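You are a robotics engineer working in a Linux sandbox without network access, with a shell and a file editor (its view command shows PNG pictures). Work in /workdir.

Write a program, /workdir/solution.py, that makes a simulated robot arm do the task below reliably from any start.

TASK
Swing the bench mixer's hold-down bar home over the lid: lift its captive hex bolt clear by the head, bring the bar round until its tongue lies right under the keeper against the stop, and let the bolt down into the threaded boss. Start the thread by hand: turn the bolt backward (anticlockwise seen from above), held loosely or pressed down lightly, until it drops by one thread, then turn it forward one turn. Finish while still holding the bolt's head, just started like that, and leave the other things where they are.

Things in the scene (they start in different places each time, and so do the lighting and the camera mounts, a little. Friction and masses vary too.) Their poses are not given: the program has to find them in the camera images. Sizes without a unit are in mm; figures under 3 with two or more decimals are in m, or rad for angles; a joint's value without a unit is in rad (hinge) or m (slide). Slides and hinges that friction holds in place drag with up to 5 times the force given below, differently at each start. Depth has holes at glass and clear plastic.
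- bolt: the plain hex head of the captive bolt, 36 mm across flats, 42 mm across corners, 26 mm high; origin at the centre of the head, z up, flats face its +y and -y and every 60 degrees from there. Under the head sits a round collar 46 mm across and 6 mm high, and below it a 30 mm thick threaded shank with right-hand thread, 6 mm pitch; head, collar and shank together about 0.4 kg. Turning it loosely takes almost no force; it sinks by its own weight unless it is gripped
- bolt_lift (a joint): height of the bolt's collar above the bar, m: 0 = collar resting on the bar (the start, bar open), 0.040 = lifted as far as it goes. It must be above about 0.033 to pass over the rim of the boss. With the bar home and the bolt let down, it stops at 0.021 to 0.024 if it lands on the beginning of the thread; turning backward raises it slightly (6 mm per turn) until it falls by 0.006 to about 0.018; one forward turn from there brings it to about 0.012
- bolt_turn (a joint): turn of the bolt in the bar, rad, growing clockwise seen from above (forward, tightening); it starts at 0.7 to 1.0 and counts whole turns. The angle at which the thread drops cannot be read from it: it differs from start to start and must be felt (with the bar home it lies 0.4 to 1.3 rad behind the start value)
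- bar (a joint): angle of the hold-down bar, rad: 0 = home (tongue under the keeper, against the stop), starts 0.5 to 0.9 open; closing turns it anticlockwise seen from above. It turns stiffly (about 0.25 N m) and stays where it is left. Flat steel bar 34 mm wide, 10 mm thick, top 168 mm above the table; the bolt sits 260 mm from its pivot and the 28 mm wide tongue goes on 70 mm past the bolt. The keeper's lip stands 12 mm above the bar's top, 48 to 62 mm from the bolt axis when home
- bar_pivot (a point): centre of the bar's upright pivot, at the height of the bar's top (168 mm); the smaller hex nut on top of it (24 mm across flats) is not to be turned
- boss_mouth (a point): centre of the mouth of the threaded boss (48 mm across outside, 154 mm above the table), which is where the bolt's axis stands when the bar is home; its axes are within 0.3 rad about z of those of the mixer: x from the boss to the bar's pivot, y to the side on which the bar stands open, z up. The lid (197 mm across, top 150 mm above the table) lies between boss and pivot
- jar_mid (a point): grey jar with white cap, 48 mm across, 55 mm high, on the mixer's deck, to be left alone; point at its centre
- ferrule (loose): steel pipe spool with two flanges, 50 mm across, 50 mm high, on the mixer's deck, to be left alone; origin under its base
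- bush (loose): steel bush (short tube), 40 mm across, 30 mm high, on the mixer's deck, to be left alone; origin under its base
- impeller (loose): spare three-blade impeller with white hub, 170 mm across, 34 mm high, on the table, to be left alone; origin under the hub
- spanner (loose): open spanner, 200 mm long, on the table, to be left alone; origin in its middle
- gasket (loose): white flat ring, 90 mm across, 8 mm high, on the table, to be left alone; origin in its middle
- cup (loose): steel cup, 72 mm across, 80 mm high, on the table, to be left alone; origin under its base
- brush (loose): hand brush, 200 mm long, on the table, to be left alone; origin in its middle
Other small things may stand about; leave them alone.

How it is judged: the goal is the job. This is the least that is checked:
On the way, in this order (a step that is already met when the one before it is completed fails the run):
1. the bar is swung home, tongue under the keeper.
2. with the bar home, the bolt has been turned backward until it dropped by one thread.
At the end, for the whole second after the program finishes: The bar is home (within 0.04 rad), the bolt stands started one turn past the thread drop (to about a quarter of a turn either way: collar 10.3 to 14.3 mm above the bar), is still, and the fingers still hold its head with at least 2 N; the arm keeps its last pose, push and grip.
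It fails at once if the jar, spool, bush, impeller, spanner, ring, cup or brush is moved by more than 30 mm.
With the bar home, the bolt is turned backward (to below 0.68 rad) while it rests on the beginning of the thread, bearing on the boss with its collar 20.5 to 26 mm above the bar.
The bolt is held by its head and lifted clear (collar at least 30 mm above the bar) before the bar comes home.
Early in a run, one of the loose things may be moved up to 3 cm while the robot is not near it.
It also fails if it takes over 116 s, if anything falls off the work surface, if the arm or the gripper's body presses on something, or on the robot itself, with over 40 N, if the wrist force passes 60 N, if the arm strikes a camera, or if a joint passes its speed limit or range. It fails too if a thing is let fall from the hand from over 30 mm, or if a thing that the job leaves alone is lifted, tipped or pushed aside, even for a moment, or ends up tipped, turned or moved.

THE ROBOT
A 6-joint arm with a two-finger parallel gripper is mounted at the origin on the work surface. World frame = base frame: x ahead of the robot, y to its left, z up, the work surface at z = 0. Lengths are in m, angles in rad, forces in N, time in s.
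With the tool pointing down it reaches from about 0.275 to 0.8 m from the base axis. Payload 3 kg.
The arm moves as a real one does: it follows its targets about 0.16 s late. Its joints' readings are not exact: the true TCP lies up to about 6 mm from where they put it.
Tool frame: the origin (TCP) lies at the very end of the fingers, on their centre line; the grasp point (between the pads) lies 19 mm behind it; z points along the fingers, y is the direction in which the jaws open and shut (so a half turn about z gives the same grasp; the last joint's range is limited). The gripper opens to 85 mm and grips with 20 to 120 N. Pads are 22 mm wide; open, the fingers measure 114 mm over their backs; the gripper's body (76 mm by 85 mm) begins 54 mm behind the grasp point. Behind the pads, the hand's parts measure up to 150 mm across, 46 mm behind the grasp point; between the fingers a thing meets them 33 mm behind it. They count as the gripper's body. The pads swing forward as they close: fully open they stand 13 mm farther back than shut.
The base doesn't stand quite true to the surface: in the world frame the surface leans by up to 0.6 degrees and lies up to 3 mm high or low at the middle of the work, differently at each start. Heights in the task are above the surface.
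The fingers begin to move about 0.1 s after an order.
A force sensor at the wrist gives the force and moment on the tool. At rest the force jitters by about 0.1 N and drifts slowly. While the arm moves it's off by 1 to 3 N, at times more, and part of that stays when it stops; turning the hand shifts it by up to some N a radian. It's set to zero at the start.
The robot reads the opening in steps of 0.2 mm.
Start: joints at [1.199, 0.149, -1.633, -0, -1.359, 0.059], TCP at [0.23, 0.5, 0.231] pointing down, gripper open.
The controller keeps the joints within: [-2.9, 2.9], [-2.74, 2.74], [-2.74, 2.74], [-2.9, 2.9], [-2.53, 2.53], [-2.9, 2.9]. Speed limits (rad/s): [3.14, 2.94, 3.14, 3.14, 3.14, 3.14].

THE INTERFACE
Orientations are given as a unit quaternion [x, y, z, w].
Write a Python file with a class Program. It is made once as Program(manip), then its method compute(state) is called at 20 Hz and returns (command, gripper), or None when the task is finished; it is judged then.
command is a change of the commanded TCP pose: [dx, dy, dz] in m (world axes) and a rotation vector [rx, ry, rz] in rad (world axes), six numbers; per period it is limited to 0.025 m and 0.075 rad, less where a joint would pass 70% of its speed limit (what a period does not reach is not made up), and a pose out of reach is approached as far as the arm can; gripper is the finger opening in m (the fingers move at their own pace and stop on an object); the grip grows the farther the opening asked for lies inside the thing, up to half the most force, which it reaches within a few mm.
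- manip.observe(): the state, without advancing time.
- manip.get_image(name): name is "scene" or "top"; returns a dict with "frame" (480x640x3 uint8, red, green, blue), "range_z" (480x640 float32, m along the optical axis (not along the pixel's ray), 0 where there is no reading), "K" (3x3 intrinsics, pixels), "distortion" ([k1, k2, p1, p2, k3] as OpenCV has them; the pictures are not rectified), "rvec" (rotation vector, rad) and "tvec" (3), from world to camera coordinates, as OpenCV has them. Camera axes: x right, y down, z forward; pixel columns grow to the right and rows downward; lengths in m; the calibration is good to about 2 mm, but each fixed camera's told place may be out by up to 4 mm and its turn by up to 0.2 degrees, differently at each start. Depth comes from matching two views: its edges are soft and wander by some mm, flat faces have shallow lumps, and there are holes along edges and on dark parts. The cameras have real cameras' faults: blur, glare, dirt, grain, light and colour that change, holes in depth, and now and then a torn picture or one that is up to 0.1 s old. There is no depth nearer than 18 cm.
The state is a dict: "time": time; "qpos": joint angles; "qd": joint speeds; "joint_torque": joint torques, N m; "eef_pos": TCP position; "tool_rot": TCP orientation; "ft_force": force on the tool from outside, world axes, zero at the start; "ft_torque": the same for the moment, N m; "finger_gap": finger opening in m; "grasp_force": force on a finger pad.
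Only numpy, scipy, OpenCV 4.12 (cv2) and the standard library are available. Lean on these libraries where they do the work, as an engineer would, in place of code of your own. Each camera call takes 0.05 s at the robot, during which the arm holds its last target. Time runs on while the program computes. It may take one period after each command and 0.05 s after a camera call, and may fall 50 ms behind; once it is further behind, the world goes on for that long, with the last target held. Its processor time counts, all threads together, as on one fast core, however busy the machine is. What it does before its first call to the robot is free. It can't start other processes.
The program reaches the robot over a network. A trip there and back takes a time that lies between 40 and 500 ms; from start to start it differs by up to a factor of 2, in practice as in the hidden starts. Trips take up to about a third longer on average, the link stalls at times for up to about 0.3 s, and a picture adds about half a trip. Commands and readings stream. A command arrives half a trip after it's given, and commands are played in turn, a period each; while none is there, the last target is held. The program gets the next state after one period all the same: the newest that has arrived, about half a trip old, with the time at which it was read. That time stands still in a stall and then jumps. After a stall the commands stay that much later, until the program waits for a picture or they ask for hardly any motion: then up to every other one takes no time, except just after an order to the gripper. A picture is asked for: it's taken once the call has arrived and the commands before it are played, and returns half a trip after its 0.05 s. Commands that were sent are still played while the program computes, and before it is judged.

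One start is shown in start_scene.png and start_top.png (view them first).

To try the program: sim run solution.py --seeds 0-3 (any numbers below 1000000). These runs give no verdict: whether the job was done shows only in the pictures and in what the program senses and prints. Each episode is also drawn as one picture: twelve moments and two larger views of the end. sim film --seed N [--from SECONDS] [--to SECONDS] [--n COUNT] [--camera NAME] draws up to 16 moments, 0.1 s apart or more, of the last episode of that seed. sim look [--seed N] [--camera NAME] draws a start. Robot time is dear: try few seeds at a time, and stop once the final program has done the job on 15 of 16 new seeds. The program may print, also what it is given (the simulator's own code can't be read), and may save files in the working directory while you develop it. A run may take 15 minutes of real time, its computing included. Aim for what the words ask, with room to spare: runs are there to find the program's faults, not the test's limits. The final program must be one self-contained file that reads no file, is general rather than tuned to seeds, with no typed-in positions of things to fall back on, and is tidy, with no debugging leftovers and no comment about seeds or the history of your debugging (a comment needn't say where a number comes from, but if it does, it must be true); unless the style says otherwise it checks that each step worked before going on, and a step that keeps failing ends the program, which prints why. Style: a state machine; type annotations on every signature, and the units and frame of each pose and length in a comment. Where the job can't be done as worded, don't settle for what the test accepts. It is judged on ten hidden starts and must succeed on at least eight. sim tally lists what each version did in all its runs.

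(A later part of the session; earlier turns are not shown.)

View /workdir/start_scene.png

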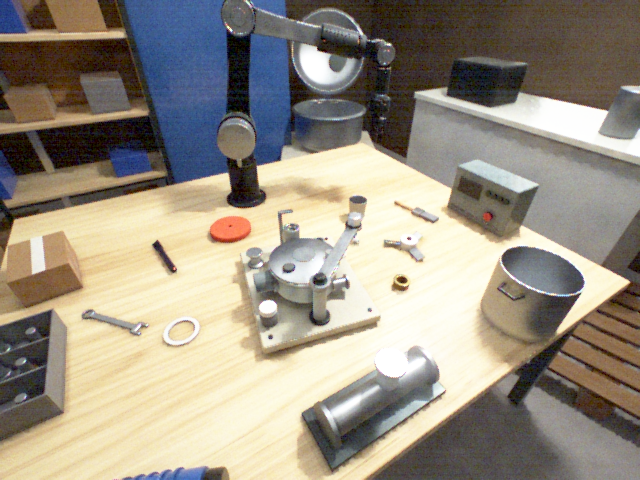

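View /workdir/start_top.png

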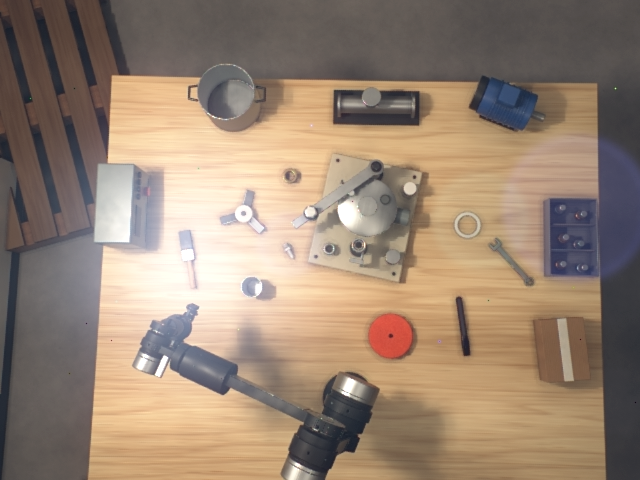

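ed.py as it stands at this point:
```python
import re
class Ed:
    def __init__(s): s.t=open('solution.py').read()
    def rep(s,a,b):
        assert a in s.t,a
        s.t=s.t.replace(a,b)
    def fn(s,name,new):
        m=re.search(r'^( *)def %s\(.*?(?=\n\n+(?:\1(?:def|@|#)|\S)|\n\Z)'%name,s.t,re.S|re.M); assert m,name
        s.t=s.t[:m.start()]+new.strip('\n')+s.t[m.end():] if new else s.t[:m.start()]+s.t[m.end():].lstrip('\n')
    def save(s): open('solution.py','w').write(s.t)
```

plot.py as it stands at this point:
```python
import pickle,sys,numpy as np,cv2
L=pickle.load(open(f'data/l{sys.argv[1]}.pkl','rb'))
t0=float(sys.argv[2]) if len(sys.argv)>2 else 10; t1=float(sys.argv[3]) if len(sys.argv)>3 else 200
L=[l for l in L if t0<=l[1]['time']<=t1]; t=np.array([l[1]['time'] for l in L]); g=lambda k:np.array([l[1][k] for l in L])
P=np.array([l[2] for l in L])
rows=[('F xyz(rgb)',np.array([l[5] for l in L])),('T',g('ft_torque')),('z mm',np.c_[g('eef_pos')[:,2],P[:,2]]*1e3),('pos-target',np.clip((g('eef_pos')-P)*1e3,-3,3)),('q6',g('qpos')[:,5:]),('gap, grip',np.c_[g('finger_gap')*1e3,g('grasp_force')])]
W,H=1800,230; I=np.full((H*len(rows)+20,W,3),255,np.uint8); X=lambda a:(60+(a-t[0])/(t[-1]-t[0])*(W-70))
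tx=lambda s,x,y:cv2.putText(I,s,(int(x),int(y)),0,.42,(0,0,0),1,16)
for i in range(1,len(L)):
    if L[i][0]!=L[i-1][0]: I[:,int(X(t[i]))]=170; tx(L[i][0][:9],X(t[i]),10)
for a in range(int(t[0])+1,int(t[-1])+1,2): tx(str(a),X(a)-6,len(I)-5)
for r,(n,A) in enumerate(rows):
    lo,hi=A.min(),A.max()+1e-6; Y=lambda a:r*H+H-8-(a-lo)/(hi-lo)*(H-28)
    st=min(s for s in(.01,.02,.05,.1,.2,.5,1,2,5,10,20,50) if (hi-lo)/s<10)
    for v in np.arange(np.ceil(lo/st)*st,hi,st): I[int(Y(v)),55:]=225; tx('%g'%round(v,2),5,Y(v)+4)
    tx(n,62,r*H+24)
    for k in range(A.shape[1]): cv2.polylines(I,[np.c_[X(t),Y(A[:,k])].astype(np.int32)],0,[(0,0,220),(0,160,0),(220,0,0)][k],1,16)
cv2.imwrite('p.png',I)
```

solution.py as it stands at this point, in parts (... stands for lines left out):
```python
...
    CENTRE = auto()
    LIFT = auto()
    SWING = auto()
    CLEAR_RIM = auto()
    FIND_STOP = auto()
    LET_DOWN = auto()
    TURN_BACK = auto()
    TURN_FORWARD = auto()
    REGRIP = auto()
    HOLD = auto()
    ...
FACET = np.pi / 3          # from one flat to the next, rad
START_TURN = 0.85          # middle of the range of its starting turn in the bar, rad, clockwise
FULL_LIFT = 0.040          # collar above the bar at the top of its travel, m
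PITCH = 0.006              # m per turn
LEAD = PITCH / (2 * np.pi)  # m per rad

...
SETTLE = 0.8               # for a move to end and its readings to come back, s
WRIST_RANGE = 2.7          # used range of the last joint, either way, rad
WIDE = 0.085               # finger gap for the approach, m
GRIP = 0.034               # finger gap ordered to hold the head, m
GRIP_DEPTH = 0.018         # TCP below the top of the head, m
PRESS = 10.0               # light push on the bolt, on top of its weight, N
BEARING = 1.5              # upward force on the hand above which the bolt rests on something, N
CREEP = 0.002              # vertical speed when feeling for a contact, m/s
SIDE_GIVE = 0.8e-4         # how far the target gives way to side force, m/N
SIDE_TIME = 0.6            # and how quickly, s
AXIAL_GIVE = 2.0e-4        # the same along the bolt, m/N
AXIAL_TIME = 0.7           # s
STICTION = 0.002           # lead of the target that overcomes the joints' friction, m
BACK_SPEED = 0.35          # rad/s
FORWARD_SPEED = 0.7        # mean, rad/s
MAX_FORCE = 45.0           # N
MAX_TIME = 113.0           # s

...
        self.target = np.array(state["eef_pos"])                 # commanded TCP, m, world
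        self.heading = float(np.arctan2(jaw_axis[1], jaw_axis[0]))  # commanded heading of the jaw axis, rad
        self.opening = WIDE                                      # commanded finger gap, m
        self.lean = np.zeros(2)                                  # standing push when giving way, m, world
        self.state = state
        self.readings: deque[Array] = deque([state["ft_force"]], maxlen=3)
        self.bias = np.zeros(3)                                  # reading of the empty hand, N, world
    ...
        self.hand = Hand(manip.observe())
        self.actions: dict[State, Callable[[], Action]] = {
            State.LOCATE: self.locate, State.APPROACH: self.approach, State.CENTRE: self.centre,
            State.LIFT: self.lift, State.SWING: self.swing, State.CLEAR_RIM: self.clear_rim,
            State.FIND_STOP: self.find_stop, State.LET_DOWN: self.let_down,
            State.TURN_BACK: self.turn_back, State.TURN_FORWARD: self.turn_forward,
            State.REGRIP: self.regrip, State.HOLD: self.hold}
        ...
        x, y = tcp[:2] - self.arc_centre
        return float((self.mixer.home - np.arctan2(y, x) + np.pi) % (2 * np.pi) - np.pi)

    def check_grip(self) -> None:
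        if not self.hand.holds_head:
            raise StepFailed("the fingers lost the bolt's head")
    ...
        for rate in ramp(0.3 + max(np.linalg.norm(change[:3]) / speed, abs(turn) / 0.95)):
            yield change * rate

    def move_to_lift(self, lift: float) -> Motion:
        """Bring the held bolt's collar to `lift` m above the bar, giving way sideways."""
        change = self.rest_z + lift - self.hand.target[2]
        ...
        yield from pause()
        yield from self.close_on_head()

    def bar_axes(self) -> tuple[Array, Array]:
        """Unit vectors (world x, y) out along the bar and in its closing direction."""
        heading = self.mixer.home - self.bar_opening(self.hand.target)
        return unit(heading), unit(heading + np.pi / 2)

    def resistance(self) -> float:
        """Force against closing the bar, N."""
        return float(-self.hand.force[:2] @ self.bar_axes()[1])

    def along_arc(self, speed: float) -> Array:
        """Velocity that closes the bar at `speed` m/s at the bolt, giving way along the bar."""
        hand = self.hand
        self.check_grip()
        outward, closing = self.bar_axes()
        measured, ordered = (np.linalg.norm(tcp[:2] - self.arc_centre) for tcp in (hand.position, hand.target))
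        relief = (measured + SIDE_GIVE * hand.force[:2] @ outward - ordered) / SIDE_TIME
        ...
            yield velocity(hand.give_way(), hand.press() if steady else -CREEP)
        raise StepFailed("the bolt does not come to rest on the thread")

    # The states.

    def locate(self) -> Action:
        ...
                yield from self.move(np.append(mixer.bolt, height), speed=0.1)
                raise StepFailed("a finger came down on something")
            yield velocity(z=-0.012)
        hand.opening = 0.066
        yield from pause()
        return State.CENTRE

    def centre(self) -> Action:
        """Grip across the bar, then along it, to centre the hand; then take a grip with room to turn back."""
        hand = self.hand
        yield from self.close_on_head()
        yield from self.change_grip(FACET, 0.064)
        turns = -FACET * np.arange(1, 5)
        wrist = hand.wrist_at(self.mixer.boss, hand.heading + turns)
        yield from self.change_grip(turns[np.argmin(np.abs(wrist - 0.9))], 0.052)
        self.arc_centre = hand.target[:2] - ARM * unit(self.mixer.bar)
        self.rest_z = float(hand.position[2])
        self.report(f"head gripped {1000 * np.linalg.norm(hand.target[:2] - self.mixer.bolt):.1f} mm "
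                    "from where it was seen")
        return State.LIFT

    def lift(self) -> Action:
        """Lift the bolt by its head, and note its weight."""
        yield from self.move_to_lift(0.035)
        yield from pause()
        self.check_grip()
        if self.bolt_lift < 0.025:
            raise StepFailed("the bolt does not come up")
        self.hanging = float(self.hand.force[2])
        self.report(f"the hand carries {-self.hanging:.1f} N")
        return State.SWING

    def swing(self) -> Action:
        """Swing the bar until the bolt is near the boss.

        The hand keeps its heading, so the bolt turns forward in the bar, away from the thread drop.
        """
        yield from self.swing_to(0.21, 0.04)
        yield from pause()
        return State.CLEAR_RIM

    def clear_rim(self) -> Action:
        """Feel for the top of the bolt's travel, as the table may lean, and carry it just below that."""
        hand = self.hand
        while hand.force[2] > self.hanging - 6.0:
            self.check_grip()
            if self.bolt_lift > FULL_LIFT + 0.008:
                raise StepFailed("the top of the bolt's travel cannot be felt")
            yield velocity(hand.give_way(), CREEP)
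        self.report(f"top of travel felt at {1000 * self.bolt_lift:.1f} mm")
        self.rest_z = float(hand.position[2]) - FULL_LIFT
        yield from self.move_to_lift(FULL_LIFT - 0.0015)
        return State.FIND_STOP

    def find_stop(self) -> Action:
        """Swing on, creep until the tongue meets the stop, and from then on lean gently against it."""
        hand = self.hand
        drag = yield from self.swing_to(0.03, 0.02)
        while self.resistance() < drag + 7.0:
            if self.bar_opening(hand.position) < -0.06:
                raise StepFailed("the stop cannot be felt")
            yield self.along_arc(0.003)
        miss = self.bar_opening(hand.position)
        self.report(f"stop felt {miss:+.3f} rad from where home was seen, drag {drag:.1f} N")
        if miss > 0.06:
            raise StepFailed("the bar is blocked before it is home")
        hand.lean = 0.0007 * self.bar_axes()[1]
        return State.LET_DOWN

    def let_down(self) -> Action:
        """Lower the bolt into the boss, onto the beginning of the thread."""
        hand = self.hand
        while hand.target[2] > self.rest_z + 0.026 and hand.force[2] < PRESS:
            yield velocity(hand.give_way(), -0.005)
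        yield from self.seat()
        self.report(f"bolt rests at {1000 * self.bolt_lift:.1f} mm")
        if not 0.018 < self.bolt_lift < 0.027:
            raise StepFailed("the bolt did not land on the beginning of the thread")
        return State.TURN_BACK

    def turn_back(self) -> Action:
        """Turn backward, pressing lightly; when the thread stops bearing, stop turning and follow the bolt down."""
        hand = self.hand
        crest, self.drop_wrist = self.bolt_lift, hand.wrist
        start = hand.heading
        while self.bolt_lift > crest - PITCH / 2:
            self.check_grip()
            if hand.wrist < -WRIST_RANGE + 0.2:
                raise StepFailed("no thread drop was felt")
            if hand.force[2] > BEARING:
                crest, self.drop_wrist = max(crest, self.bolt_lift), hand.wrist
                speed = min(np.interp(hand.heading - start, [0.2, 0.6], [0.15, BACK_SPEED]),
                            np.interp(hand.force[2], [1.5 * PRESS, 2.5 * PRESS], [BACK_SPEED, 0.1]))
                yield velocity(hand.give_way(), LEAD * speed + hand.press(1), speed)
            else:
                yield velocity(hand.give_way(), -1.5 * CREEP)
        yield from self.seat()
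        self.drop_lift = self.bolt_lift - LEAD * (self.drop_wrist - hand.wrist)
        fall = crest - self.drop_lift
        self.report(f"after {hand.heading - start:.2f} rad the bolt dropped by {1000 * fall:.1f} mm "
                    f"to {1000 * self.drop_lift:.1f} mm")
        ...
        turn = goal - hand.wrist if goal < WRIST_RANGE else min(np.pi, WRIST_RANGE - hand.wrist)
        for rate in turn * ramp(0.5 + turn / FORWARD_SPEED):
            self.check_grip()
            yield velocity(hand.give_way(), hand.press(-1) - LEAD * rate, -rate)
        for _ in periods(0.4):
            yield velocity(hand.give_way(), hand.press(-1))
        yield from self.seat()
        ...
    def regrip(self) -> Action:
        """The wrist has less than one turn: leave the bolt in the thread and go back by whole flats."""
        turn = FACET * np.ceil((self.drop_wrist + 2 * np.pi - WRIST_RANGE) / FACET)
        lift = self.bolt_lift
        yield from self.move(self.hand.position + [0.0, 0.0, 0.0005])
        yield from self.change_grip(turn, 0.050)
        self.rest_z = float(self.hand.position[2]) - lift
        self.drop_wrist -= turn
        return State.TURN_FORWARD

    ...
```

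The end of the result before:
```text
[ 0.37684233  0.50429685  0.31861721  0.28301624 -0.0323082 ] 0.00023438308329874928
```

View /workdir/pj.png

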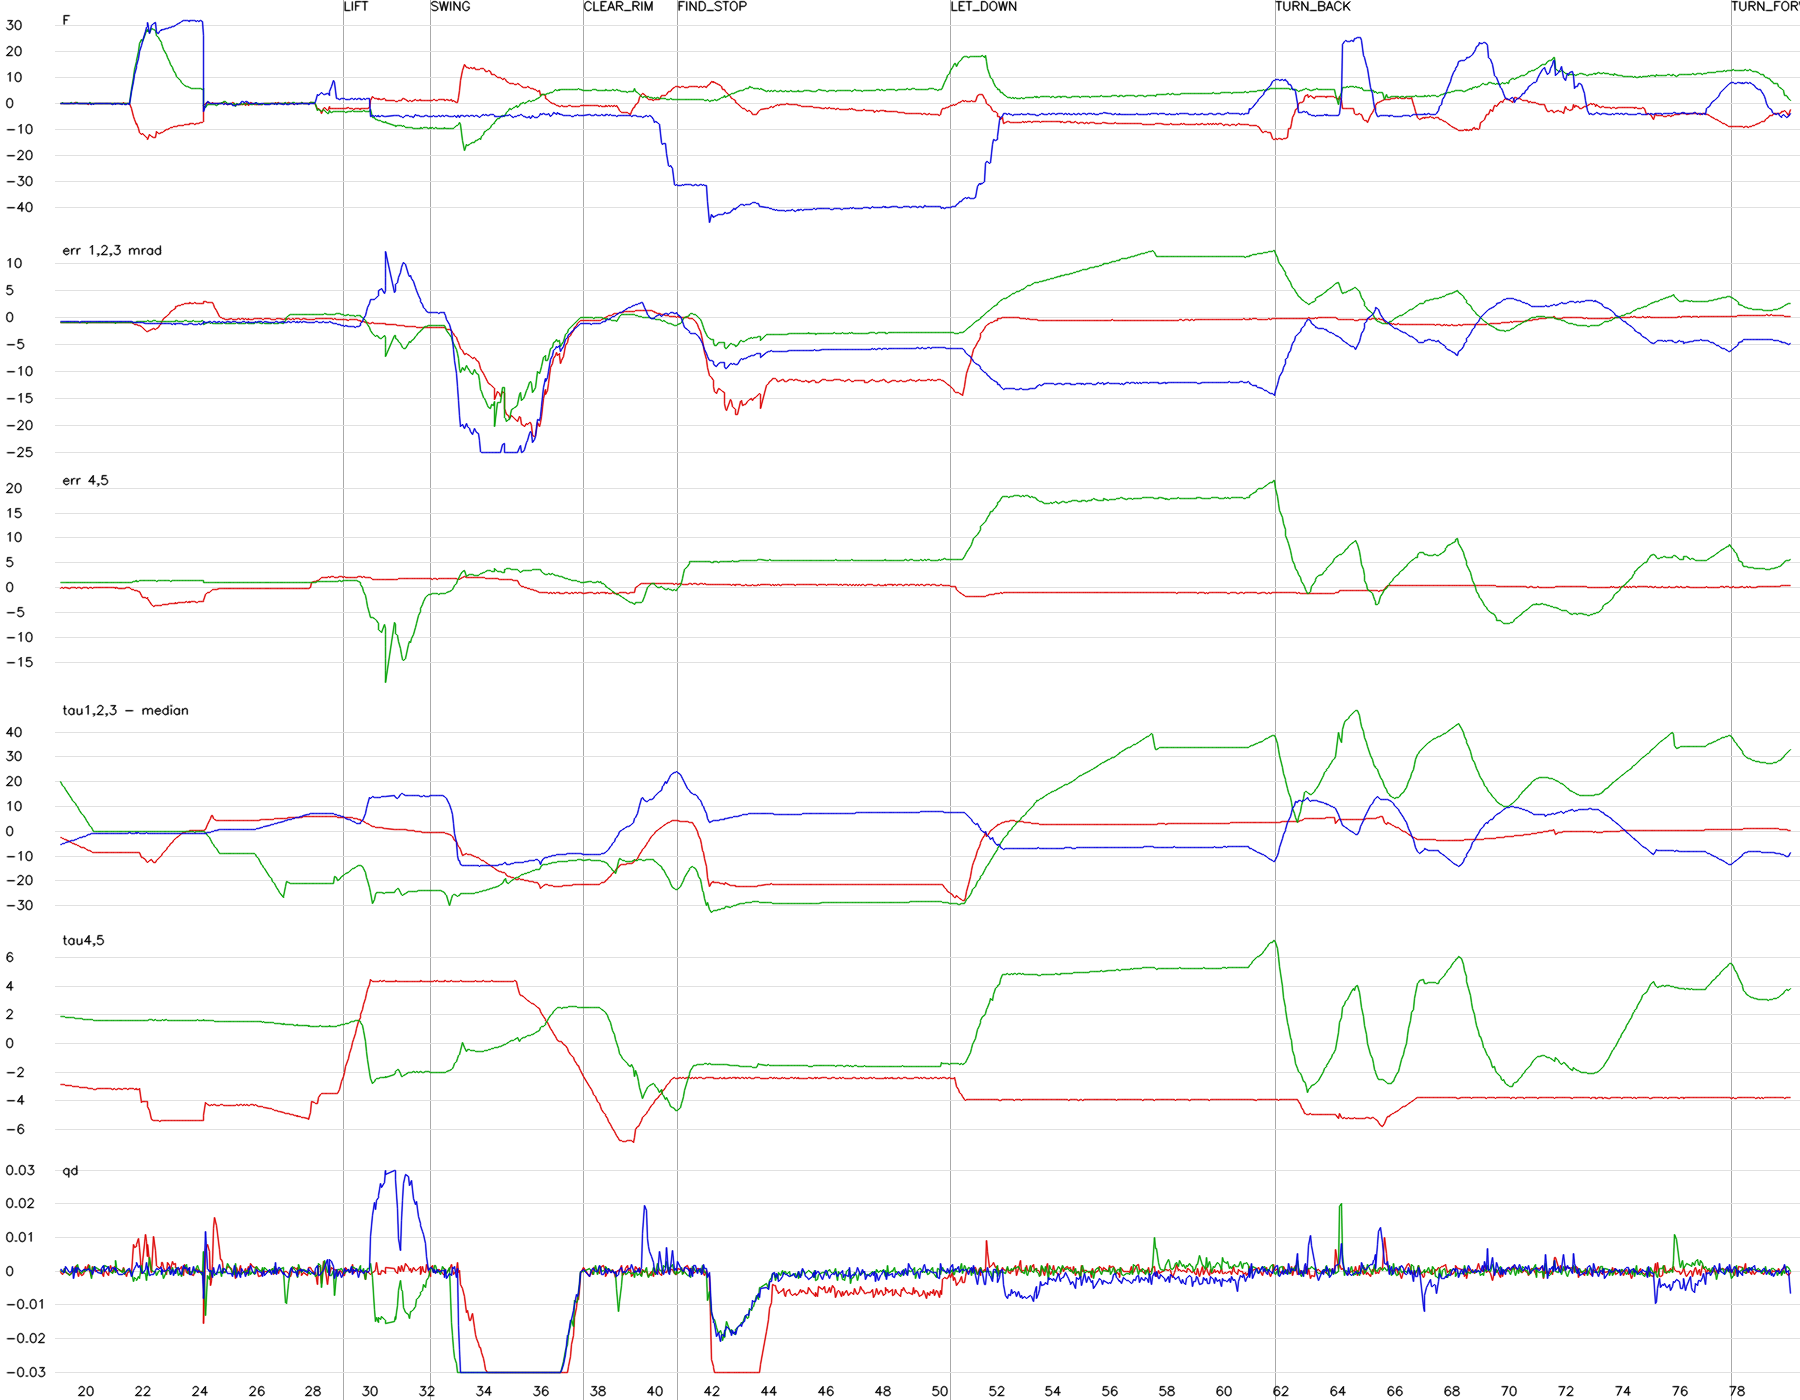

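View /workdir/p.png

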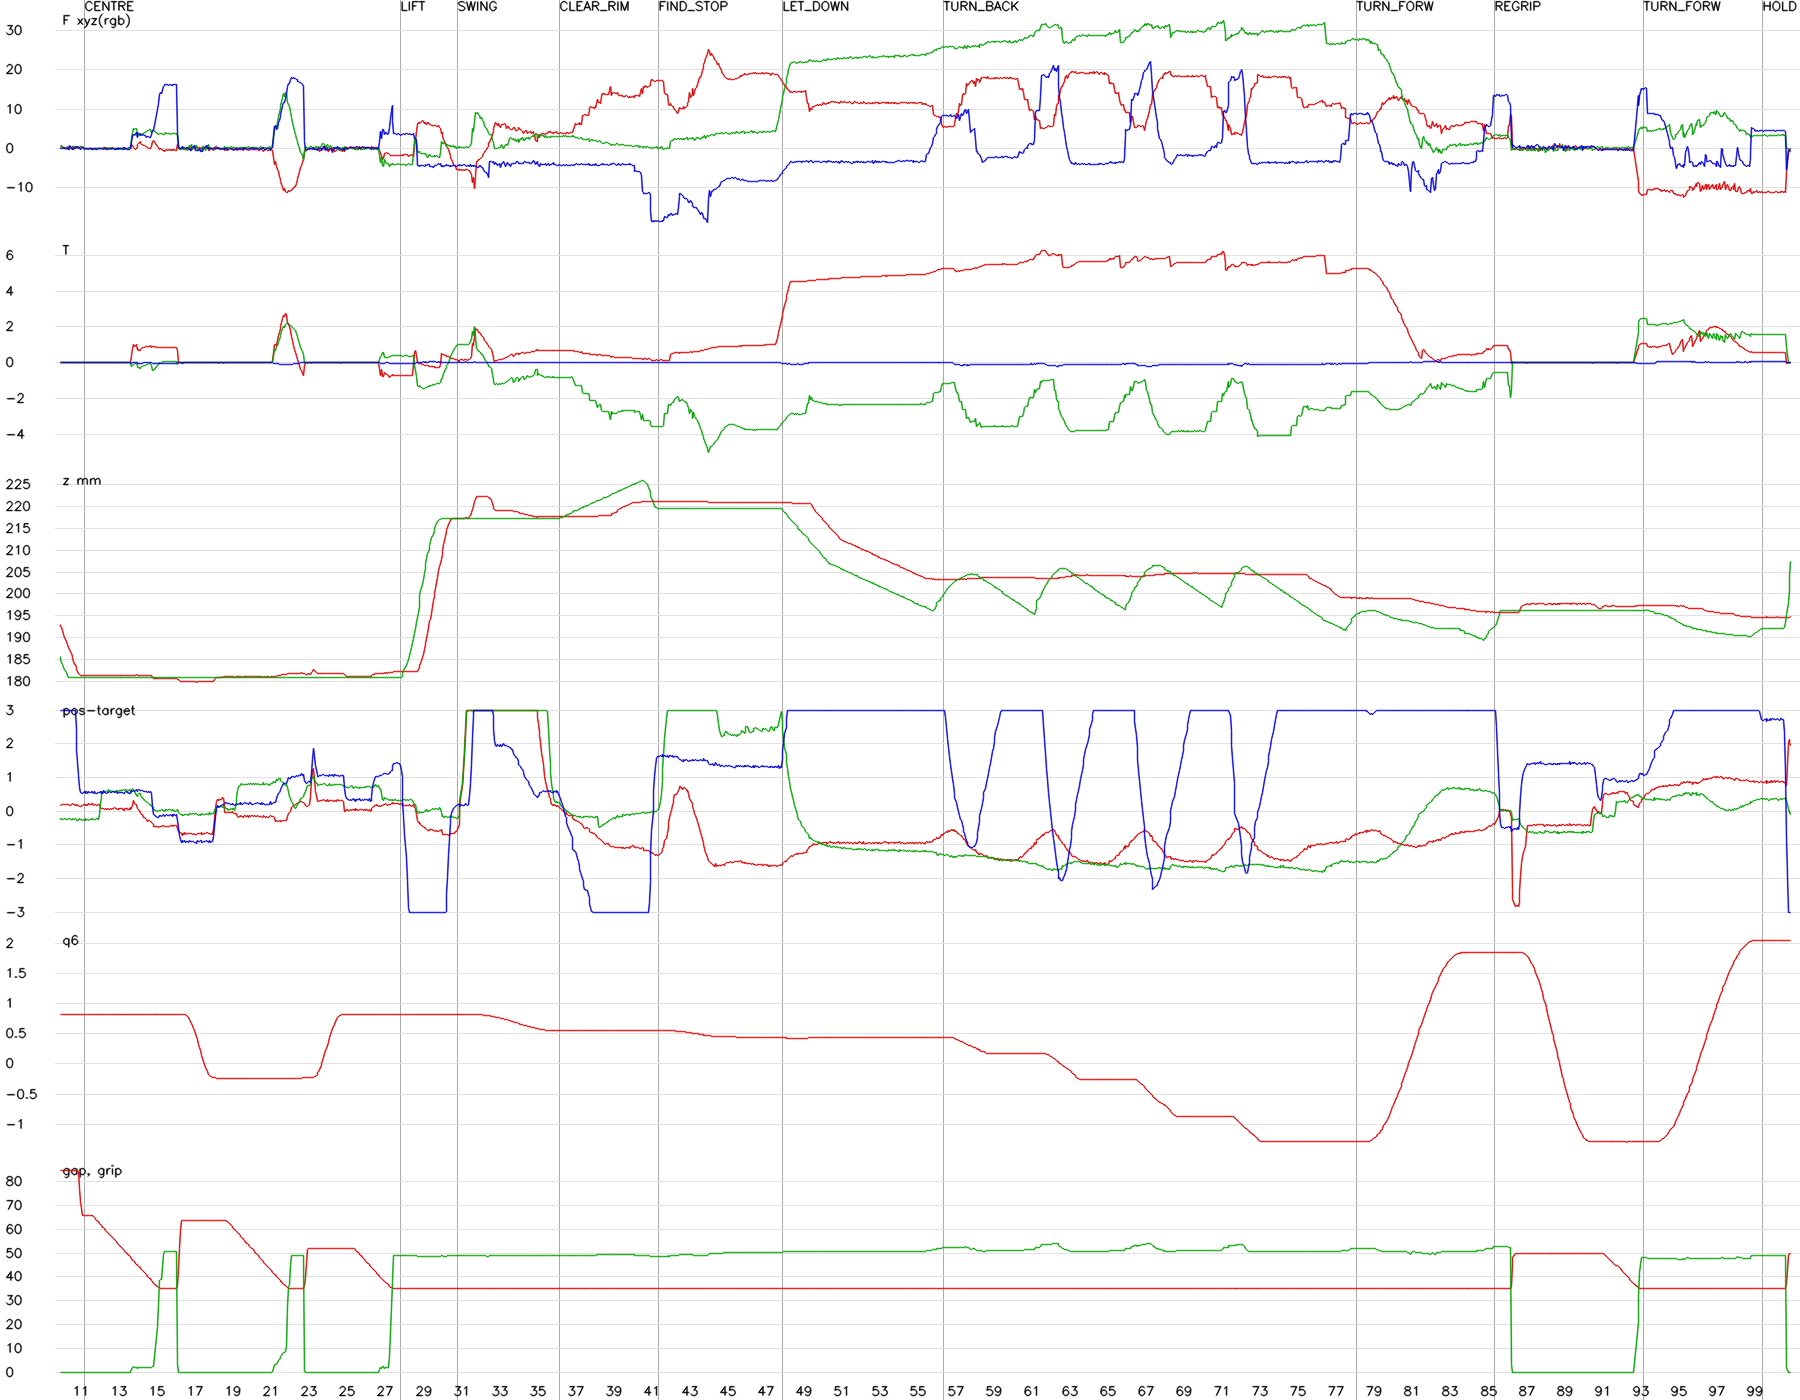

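```bash
cd /workdir; python3 - <<'E'
from ed import *
e=Ed()
e.rep('''        self.lean = np.zeros(2)                                  # standing push when giving way, m, world
''','')
e.fn('give_way','''
    @property
    def relaxed(self) -> Array:
        """TCP position (m, world) at which the held bolt would put no side force on the hand."""
        return self.position + SIDE_GIVE * self.force * [1.0, 1.0, 0.0]

    def give_way(self) -> Array:
        """Horizontal velocity (m/s, world) that draws the target to the relaxed position.

        The joints stick in contact, so the target is tied to the measured position:
        integrating the force would wind it away and make the arm jump when it comes free.
        """
        return (self.relaxed - self.target)[:2] / RESPONSE
''')
e.fn('press','''
    def follow_down(self) -> float:
        """Vertical velocity (m/s) that keeps the hand going with a bolt that screws itself in."""
        offset = AXIAL_GIVE * (self.force[2] - PRESS) - STICTION
        return float(self.position[2] + offset - self.target[2]) / RESPONSE
''')
i=e.t.index("SIDE_GIVE = "); j=e.t.index("STICTION = ")
e.t=e.t[:i]+'''SIDE_GIVE = 0.7e-4         # how far the target gives way to side force, m/N
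AXIAL_GIVE = 2.0e-4        # the same along the bolt, m/N
RESPONSE = 0.7             # time constant of giving way, s
'''+e.t[j:]
e.rep("PITCH = 0.006 ","CARRY_LIFT = 0.0375        # the same as it is carried over the boss's rim, m\nPITCH = 0.006 ")
e.rep("    CLEAR_RIM = auto()\n","    CROSS_RIM = auto()\n")
e.rep("State.CLEAR_RIM: self.clear_rim","State.CROSS_RIM: self.cross_rim")
e.rep("    TURN_BACK = auto()\n","    RELAX = auto()\n    TURN_BACK = auto()\n")
e.rep("State.LET_DOWN: self.let_down,","State.LET_DOWN: self.let_down, State.RELAX: self.relax,")
i=e.t.index("    def move_to_lift"); j=e.t.index("    # The states.")
e.t=e.t[:i]+'''    def grip_head(self) -> Motion:
        """Close slowly on two flats; after a grip on the collar try higher up, after one on the corners, turned."""
        hand = self.hand
        for tries_left in (2, 1, 0):
            hand.tare()
            while hand.opening > GRIP:
                hand.opening = max(GRIP, hand.opening - 0.012 * PERIOD)
                yield velocity()
            yield from pause()
            if not hand.holds_head:
                yield from pause()
            if hand.holds_head:
                return
            gap = hand.state["finger_gap"]
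            if gap < FLATS or not tries_left:
                raise StepFailed(f"no grip on the head's flats (gap {1000 * gap:.1f} mm)")
            rise, turn = (0.005, 0.0) if gap > 0.043 else (0.0, -FACET / 3)
            yield from self.open_and_move(gap + 0.008, hand.target + [0.0, 0.0, rise], turn)

    def open_and_move(self, opening: float, goal: Array, turn: float) -> Motion:
        """Open to `opening` m, then go to `goal` (m, world), turning anticlockwise by `turn` rad round the head."""
        self.hand.opening = opening
        yield from pause(0.3)
        yield from self.move(goal, turn)
        yield from pause()

    def feel_offset(self) -> Generator[Array, None, float]:
        """Close until one finger touches a flat; returns how far (m) the head lies along the jaw axis."""
        hand = self.hand
        hand.tare()
        for _ in periods(8.0):
            push = float((hand.state["ft_force"] - hand.bias)[:2] @ unit(hand.heading))
            if abs(push) > 2.0 or hand.holds_head:
                return float(np.sign(push)) * max(hand.state["finger_gap"] - FLATS, 0.0) / 2
            hand.opening = max(GRIP, hand.opening - 0.0055 * PERIOD)
            yield velocity()
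        raise StepFailed("the fingers do not find the head")

    def renew_grip(self, turn: float) -> Motion:
        """Let go of the bolt as it rests on the thread, turn back by `turn` rad, and grip it again."""
        hand = self.hand
        lift = self.bolt_lift
        yield from self.move(hand.relaxed, speed=0.1)
        yield from self.open_and_move(CLEAR if turn else FLATS + 0.006, hand.target, turn)
        yield from self.grip_head()
        self.rest_z = float(hand.position[2]) - lift

    def along_arc(self, speed: float, lift: float = CARRY_LIFT) -> Array:
        """Velocity that closes the bar at `speed` m/s at the bolt, its collar carried `lift` m above the bar."""
        hand = self.hand
        self.check_grip()
        if self.resistance() > 25.0:
            raise StepFailed("the bar is blocked before it is home")
        outward, closing = self.bar_axes()
        relaxed, ordered = (np.linalg.norm(tcp[:2] - self.arc_centre) for tcp in (hand.relaxed, hand.target))
        spread = (relaxed - ordered) / RESPONSE - speed ** 2 * PERIOD / (2 * ARM)
        rise = min((lift - self.bolt_lift) / 1.2, CREEP) - 0.5e-4 * max(self.pull() - 3.0, 0.0)
        return velocity(speed * closing + spread * outward, rise)

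    def seat(self) -> Motion:
        """Lower the bolt until it steadily bears on the thread."""
        hand = self.hand
        steady = 0.0
        for _ in periods(10.0):
            self.check_grip()
            steady = steady + PERIOD if hand.force[2] > BEARING else 0.0
            if steady > 0.5:
                return
            yield velocity(hand.give_way(), 0.0 if steady else -CREEP)
        raise StepFailed("the bolt does not come to rest on the thread")

'''+e.t[j:]
e.rep('''    def check_grip(''','''    def bar_axes(self) -> tuple[Array, Array]:
        """Unit vectors (world x, y) out along the bar and in its closing direction."""
        heading = self.mixer.home - self.bar_opening(self.hand.target)
        return unit(heading), unit(heading + np.pi / 2)

    def resistance(self) -> float:
        """Force against closing the bar, N."""
        return float(-self.hand.force[:2] @ self.bar_axes()[1])

    def pull(self) -> float:
        """Downward force on the hand beyond the bolt's weight, N."""
        return self.hanging - float(self.hand.force[2])

    def check_grip(''')
e.fn('centre','''
    def centre(self) -> Action:
        """Put the hand on the bolt's axis, and take a grip that leaves the wrist room to turn back.

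        The first grip pushes the bar until the head is midway between the fingers;
        a touch on the next pair of flats then tells how far it lies along the pads.
        """
        hand = self.hand
        along_pads = unit(hand.heading + np.pi / 2)
        yield from self.grip_head()
        yield from self.open_and_move(SEARCH, hand.target, FACET)
        hand.opening = SEARCH - 0.006
        offset = (yield from self.feel_offset()) / np.sin(FACET)
        axis = np.append(hand.position[:2] + offset * along_pads, hand.target[2])
        turns = FACET * np.arange(-3, 2)
        turn = turns[np.argmin(np.abs(hand.wrist_at(self.mixer.boss, hand.heading + turns) - 0.9))]
        hand.opening = CLEAR + 2 * abs(offset)
        yield from self.move(axis)
        yield from self.open_and_move(CLEAR, axis, turn)
        yield from self.grip_head()
        self.arc_centre = hand.relaxed[:2] - ARM * unit(self.mixer.bar)
        self.rest_z = float(hand.position[2])
        self.report(f"head gripped {1000 * offset:+.1f} mm from where it was seen")
        return State.LIFT
''')
e.rep('''        yield from self.move_to_lift(0.035)
''','''        yield from self.move(np.append(self.hand.relaxed[:2], self.rest_z + 0.034), speed=0.02)
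''')
e.fn('swing','''
    def swing(self) -> Action:
        """Swing until the bolt is near the boss, feeling for the top of its travel, as the table may lean.

        The hand keeps its heading, so the bolt turns forward in the bar, away from the thread drop.
        """
        length = ARM * (self.bar_opening(self.hand.target) - 0.21)
        felt = False
        for speed in np.append(length * ramp(5.5), np.zeros(len(periods(8.0)))):
            if not felt and self.pull() > 5.0 and self.bolt_lift > FULL_LIFT - 0.005:
                self.report(f"top of travel felt at {1000 * self.bolt_lift:.1f} mm")
                self.rest_z, felt = float(self.hand.position[2]) - FULL_LIFT, True
            if felt and speed == 0.0:
                return State.CROSS_RIM
            yield self.along_arc(speed, CARRY_LIFT if felt else FULL_LIFT + 0.006)
        raise StepFailed("the top of the bolt's travel cannot be felt")
''')
e.fn('clear_rim','''
    def cross_rim(self) -> Action:
        """Carry the bolt over the boss's rim, slowing to a halt should it sag."""
        speed = 0.0
        while self.bar_opening(self.hand.target) > 0.025:
            allowed = np.interp(self.bolt_lift, [CARRY_LIFT - 0.0025, CARRY_LIFT - 0.001], [0.0, 0.015])
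            speed = min(speed + 0.02 * PERIOD, float(allowed))
            yield self.along_arc(speed)
        return State.FIND_STOP
''')
e.fn('find_stop','''
    def find_stop(self) -> Action:
        """Creep on until the tongue meets the stop."""
        drag = self.resistance()
        while self.resistance() < max(drag, 1.0) + 5.0:
            if self.bar_opening(self.hand.position) < -0.07:
                raise StepFailed("the stop cannot be felt")
            yield self.along_arc(0.0025)
        miss = self.bar_opening(self.hand.position)
        self.report(f"stop felt {miss:+.3f} rad from where home was seen, drag {drag:.1f} N")
        if miss > 0.06:
            raise StepFailed("the bar is blocked before it is home")
        return State.LET_DOWN
''')
e.fn('let_down','''
    def let_down(self) -> Action:
        """Lower the bolt into the boss, leaning on the stop, and onto the beginning of the thread."""
        hand = self.hand
        lean = 0.001 * self.bar_axes()[1]  # m/s, world
        while self.bolt_lift > 0.028 and hand.force[2] < BEARING:
            yield velocity(hand.give_way() + lean, -0.005)
        yield from self.seat()
        self.report(f"bolt rests at {1000 * self.bolt_lift:.1f} mm")
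        if not 0.0195 < self.bolt_lift < 0.026:
            raise StepFailed("the bolt did not land on the beginning of the thread")
        return State.RELAX

    def relax(self) -> Action:
        """Slacken the grip once, to shed the side force that the stop has left in the arm."""
        yield from self.renew_grip(0.0)
        yield from self.seat()
        return State.TURN_BACK
''')
i=e.t.index("            if hand.force[2] > BEARING:\n                crest"); j=e.t.index("            else:\n                yield velocity(hand.give_way(), -1.5")
e.t=e.t[:i]+'''            if hand.force[2] > self.hanging + 3.0:
                if self.bolt_lift > crest - 0.001:
                    crest, self.drop_wrist = max(crest, self.bolt_lift), hand.wrist
                excess = hand.force[2] - PRESS
                speed = min(np.interp(hand.heading - start, [0.3, 0.6], [0.15, BACK_SPEED]),
                            np.interp(excess, [3.0, 10.0], [BACK_SPEED, 0.0]))
                # The hand only ever rises with the thread: reversing would cost the joints' whole friction band.
                yield velocity(hand.give_way(), float(np.interp(excess, [0.0, 11.0], [0.0, CREEP])), speed)
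'''+e.t[j:]
e.t=e.t.replace("hand.press(-1)","hand.follow_down()")
i=e.t.index("        lift = self.bolt_lift\n        yield from self.move(self.hand.position"); j=e.t.index("        self.drop_wrist -= turn")
e.t=e.t[:i]+"        yield from self.renew_grip(turn)\n"+e.t[j:]
e.rep("hand.opening = 0.066","hand.opening = SEARCH")
e.rep("GRIP = 0.034 ","SEARCH = 0.068             # finger gap round a head that has only been seen, m\nCLEAR = 0.049              # finger gap for turning round a centred head, m\nGRIP = 0.034 ")
e.rep("PRESS = 10.0","PRESS = 8.0 ")
e.rep("STICTION = 0.002 ","STICTION = 0.0025")
e.rep("MAX_FORCE = 45.0","MAX_FORCE = 52.0")
e.save()
E
cat solution.py logtail.py > dev.py; python3 -c "import dev"; grep -n "SIDE_TIME\|AXIAL_TIME\|move_to_lift\|change_grip\|close_on_head\|swing_to\|\.press(" solution.py;  sim run dev.py --seeds 2-3 | tee out; set -- $(awk '$1=="log"{print $2}' out); python3 plot.py $1; cp p.png pj.png; python3 plot.py $2
```

View /workdir/pj.png

View /workdir/p.png

```text
seed 2: ran (88.84 s, 0.29 s of it while the program computed)
  peaks (forces smoothed over 0.04 s; joint_speed as a share of its limit): {'wrist_N': 33.81, 'joint_speed': 0.42}
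  printed:
      0.0 s LOCATE: bar 0.85 rad open, the cameras agree within 9 mm
     27.1 s CENTRE: head gripped -4.4 mm from where it was seen
     30.0 s LIFT: the hand carries 4.8 N
     32.9 s SWING: top of travel felt at 39.8 mm
     44.3 s FIND_STOP: stop felt -0.014 rad from where home was seen, drag 3.7 N
     51.1 s LET_DOWN: bolt rests at 21.0 mm
     66.0 s TURN_BACK: after 1.75 rad the bolt dropped by 5.8 mm to 16.7 mm
     87.2 s HOLD: 1.00 turn past the drop, drawn in by 5.9 mm to 10.8 mm, grip 51 N
    log 727387 [ 7.2740e-01 -1.2000e-01  2.9316e+00  2.0832e+00 -3.0000e-04]
seed 3: ran (87.92 s, 0.17 s of it while the program computed)
  peaks (forces smoothed over 0.04 s; joint_speed as a share of its limit): {'wrist_N': 38.95, 'joint_speed': 0.42}
  printed:
      0.0 s LOCATE: bar 0.83 rad open, the cameras agree within 3 mm
     26.1 s CENTRE: head gripped -5.1 mm from where it was seen
     29.0 s LIFT: the hand carries 4.6 N
     31.3 s SWING: top of travel felt at 39.8 mm
     42.2 s FIND_STOP: stop felt +0.003 rad from where home was seen, drag 2.9 N
     48.7 s LET_DOWN: bolt rests at 21.3 mm
     64.5 s TURN_BACK: after 1.71 rad the bolt dropped by 5.9 mm to 17.1 mm
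     86.3 s HOLD: 1.00 turn past the drop, drawn in by 6.1 mm to 11.0 mm, grip 50 N
    log 714205 [ 7.1420e-01 -1.0110e-01  3.1775e+00  2.3508e+00 -6.0000e-04]
seed 2 drawn, picture: /workdir/pics/film_14_2.png
seed 3 drawn, picture: /workdir/pics/film_14_3.png
2 run
```

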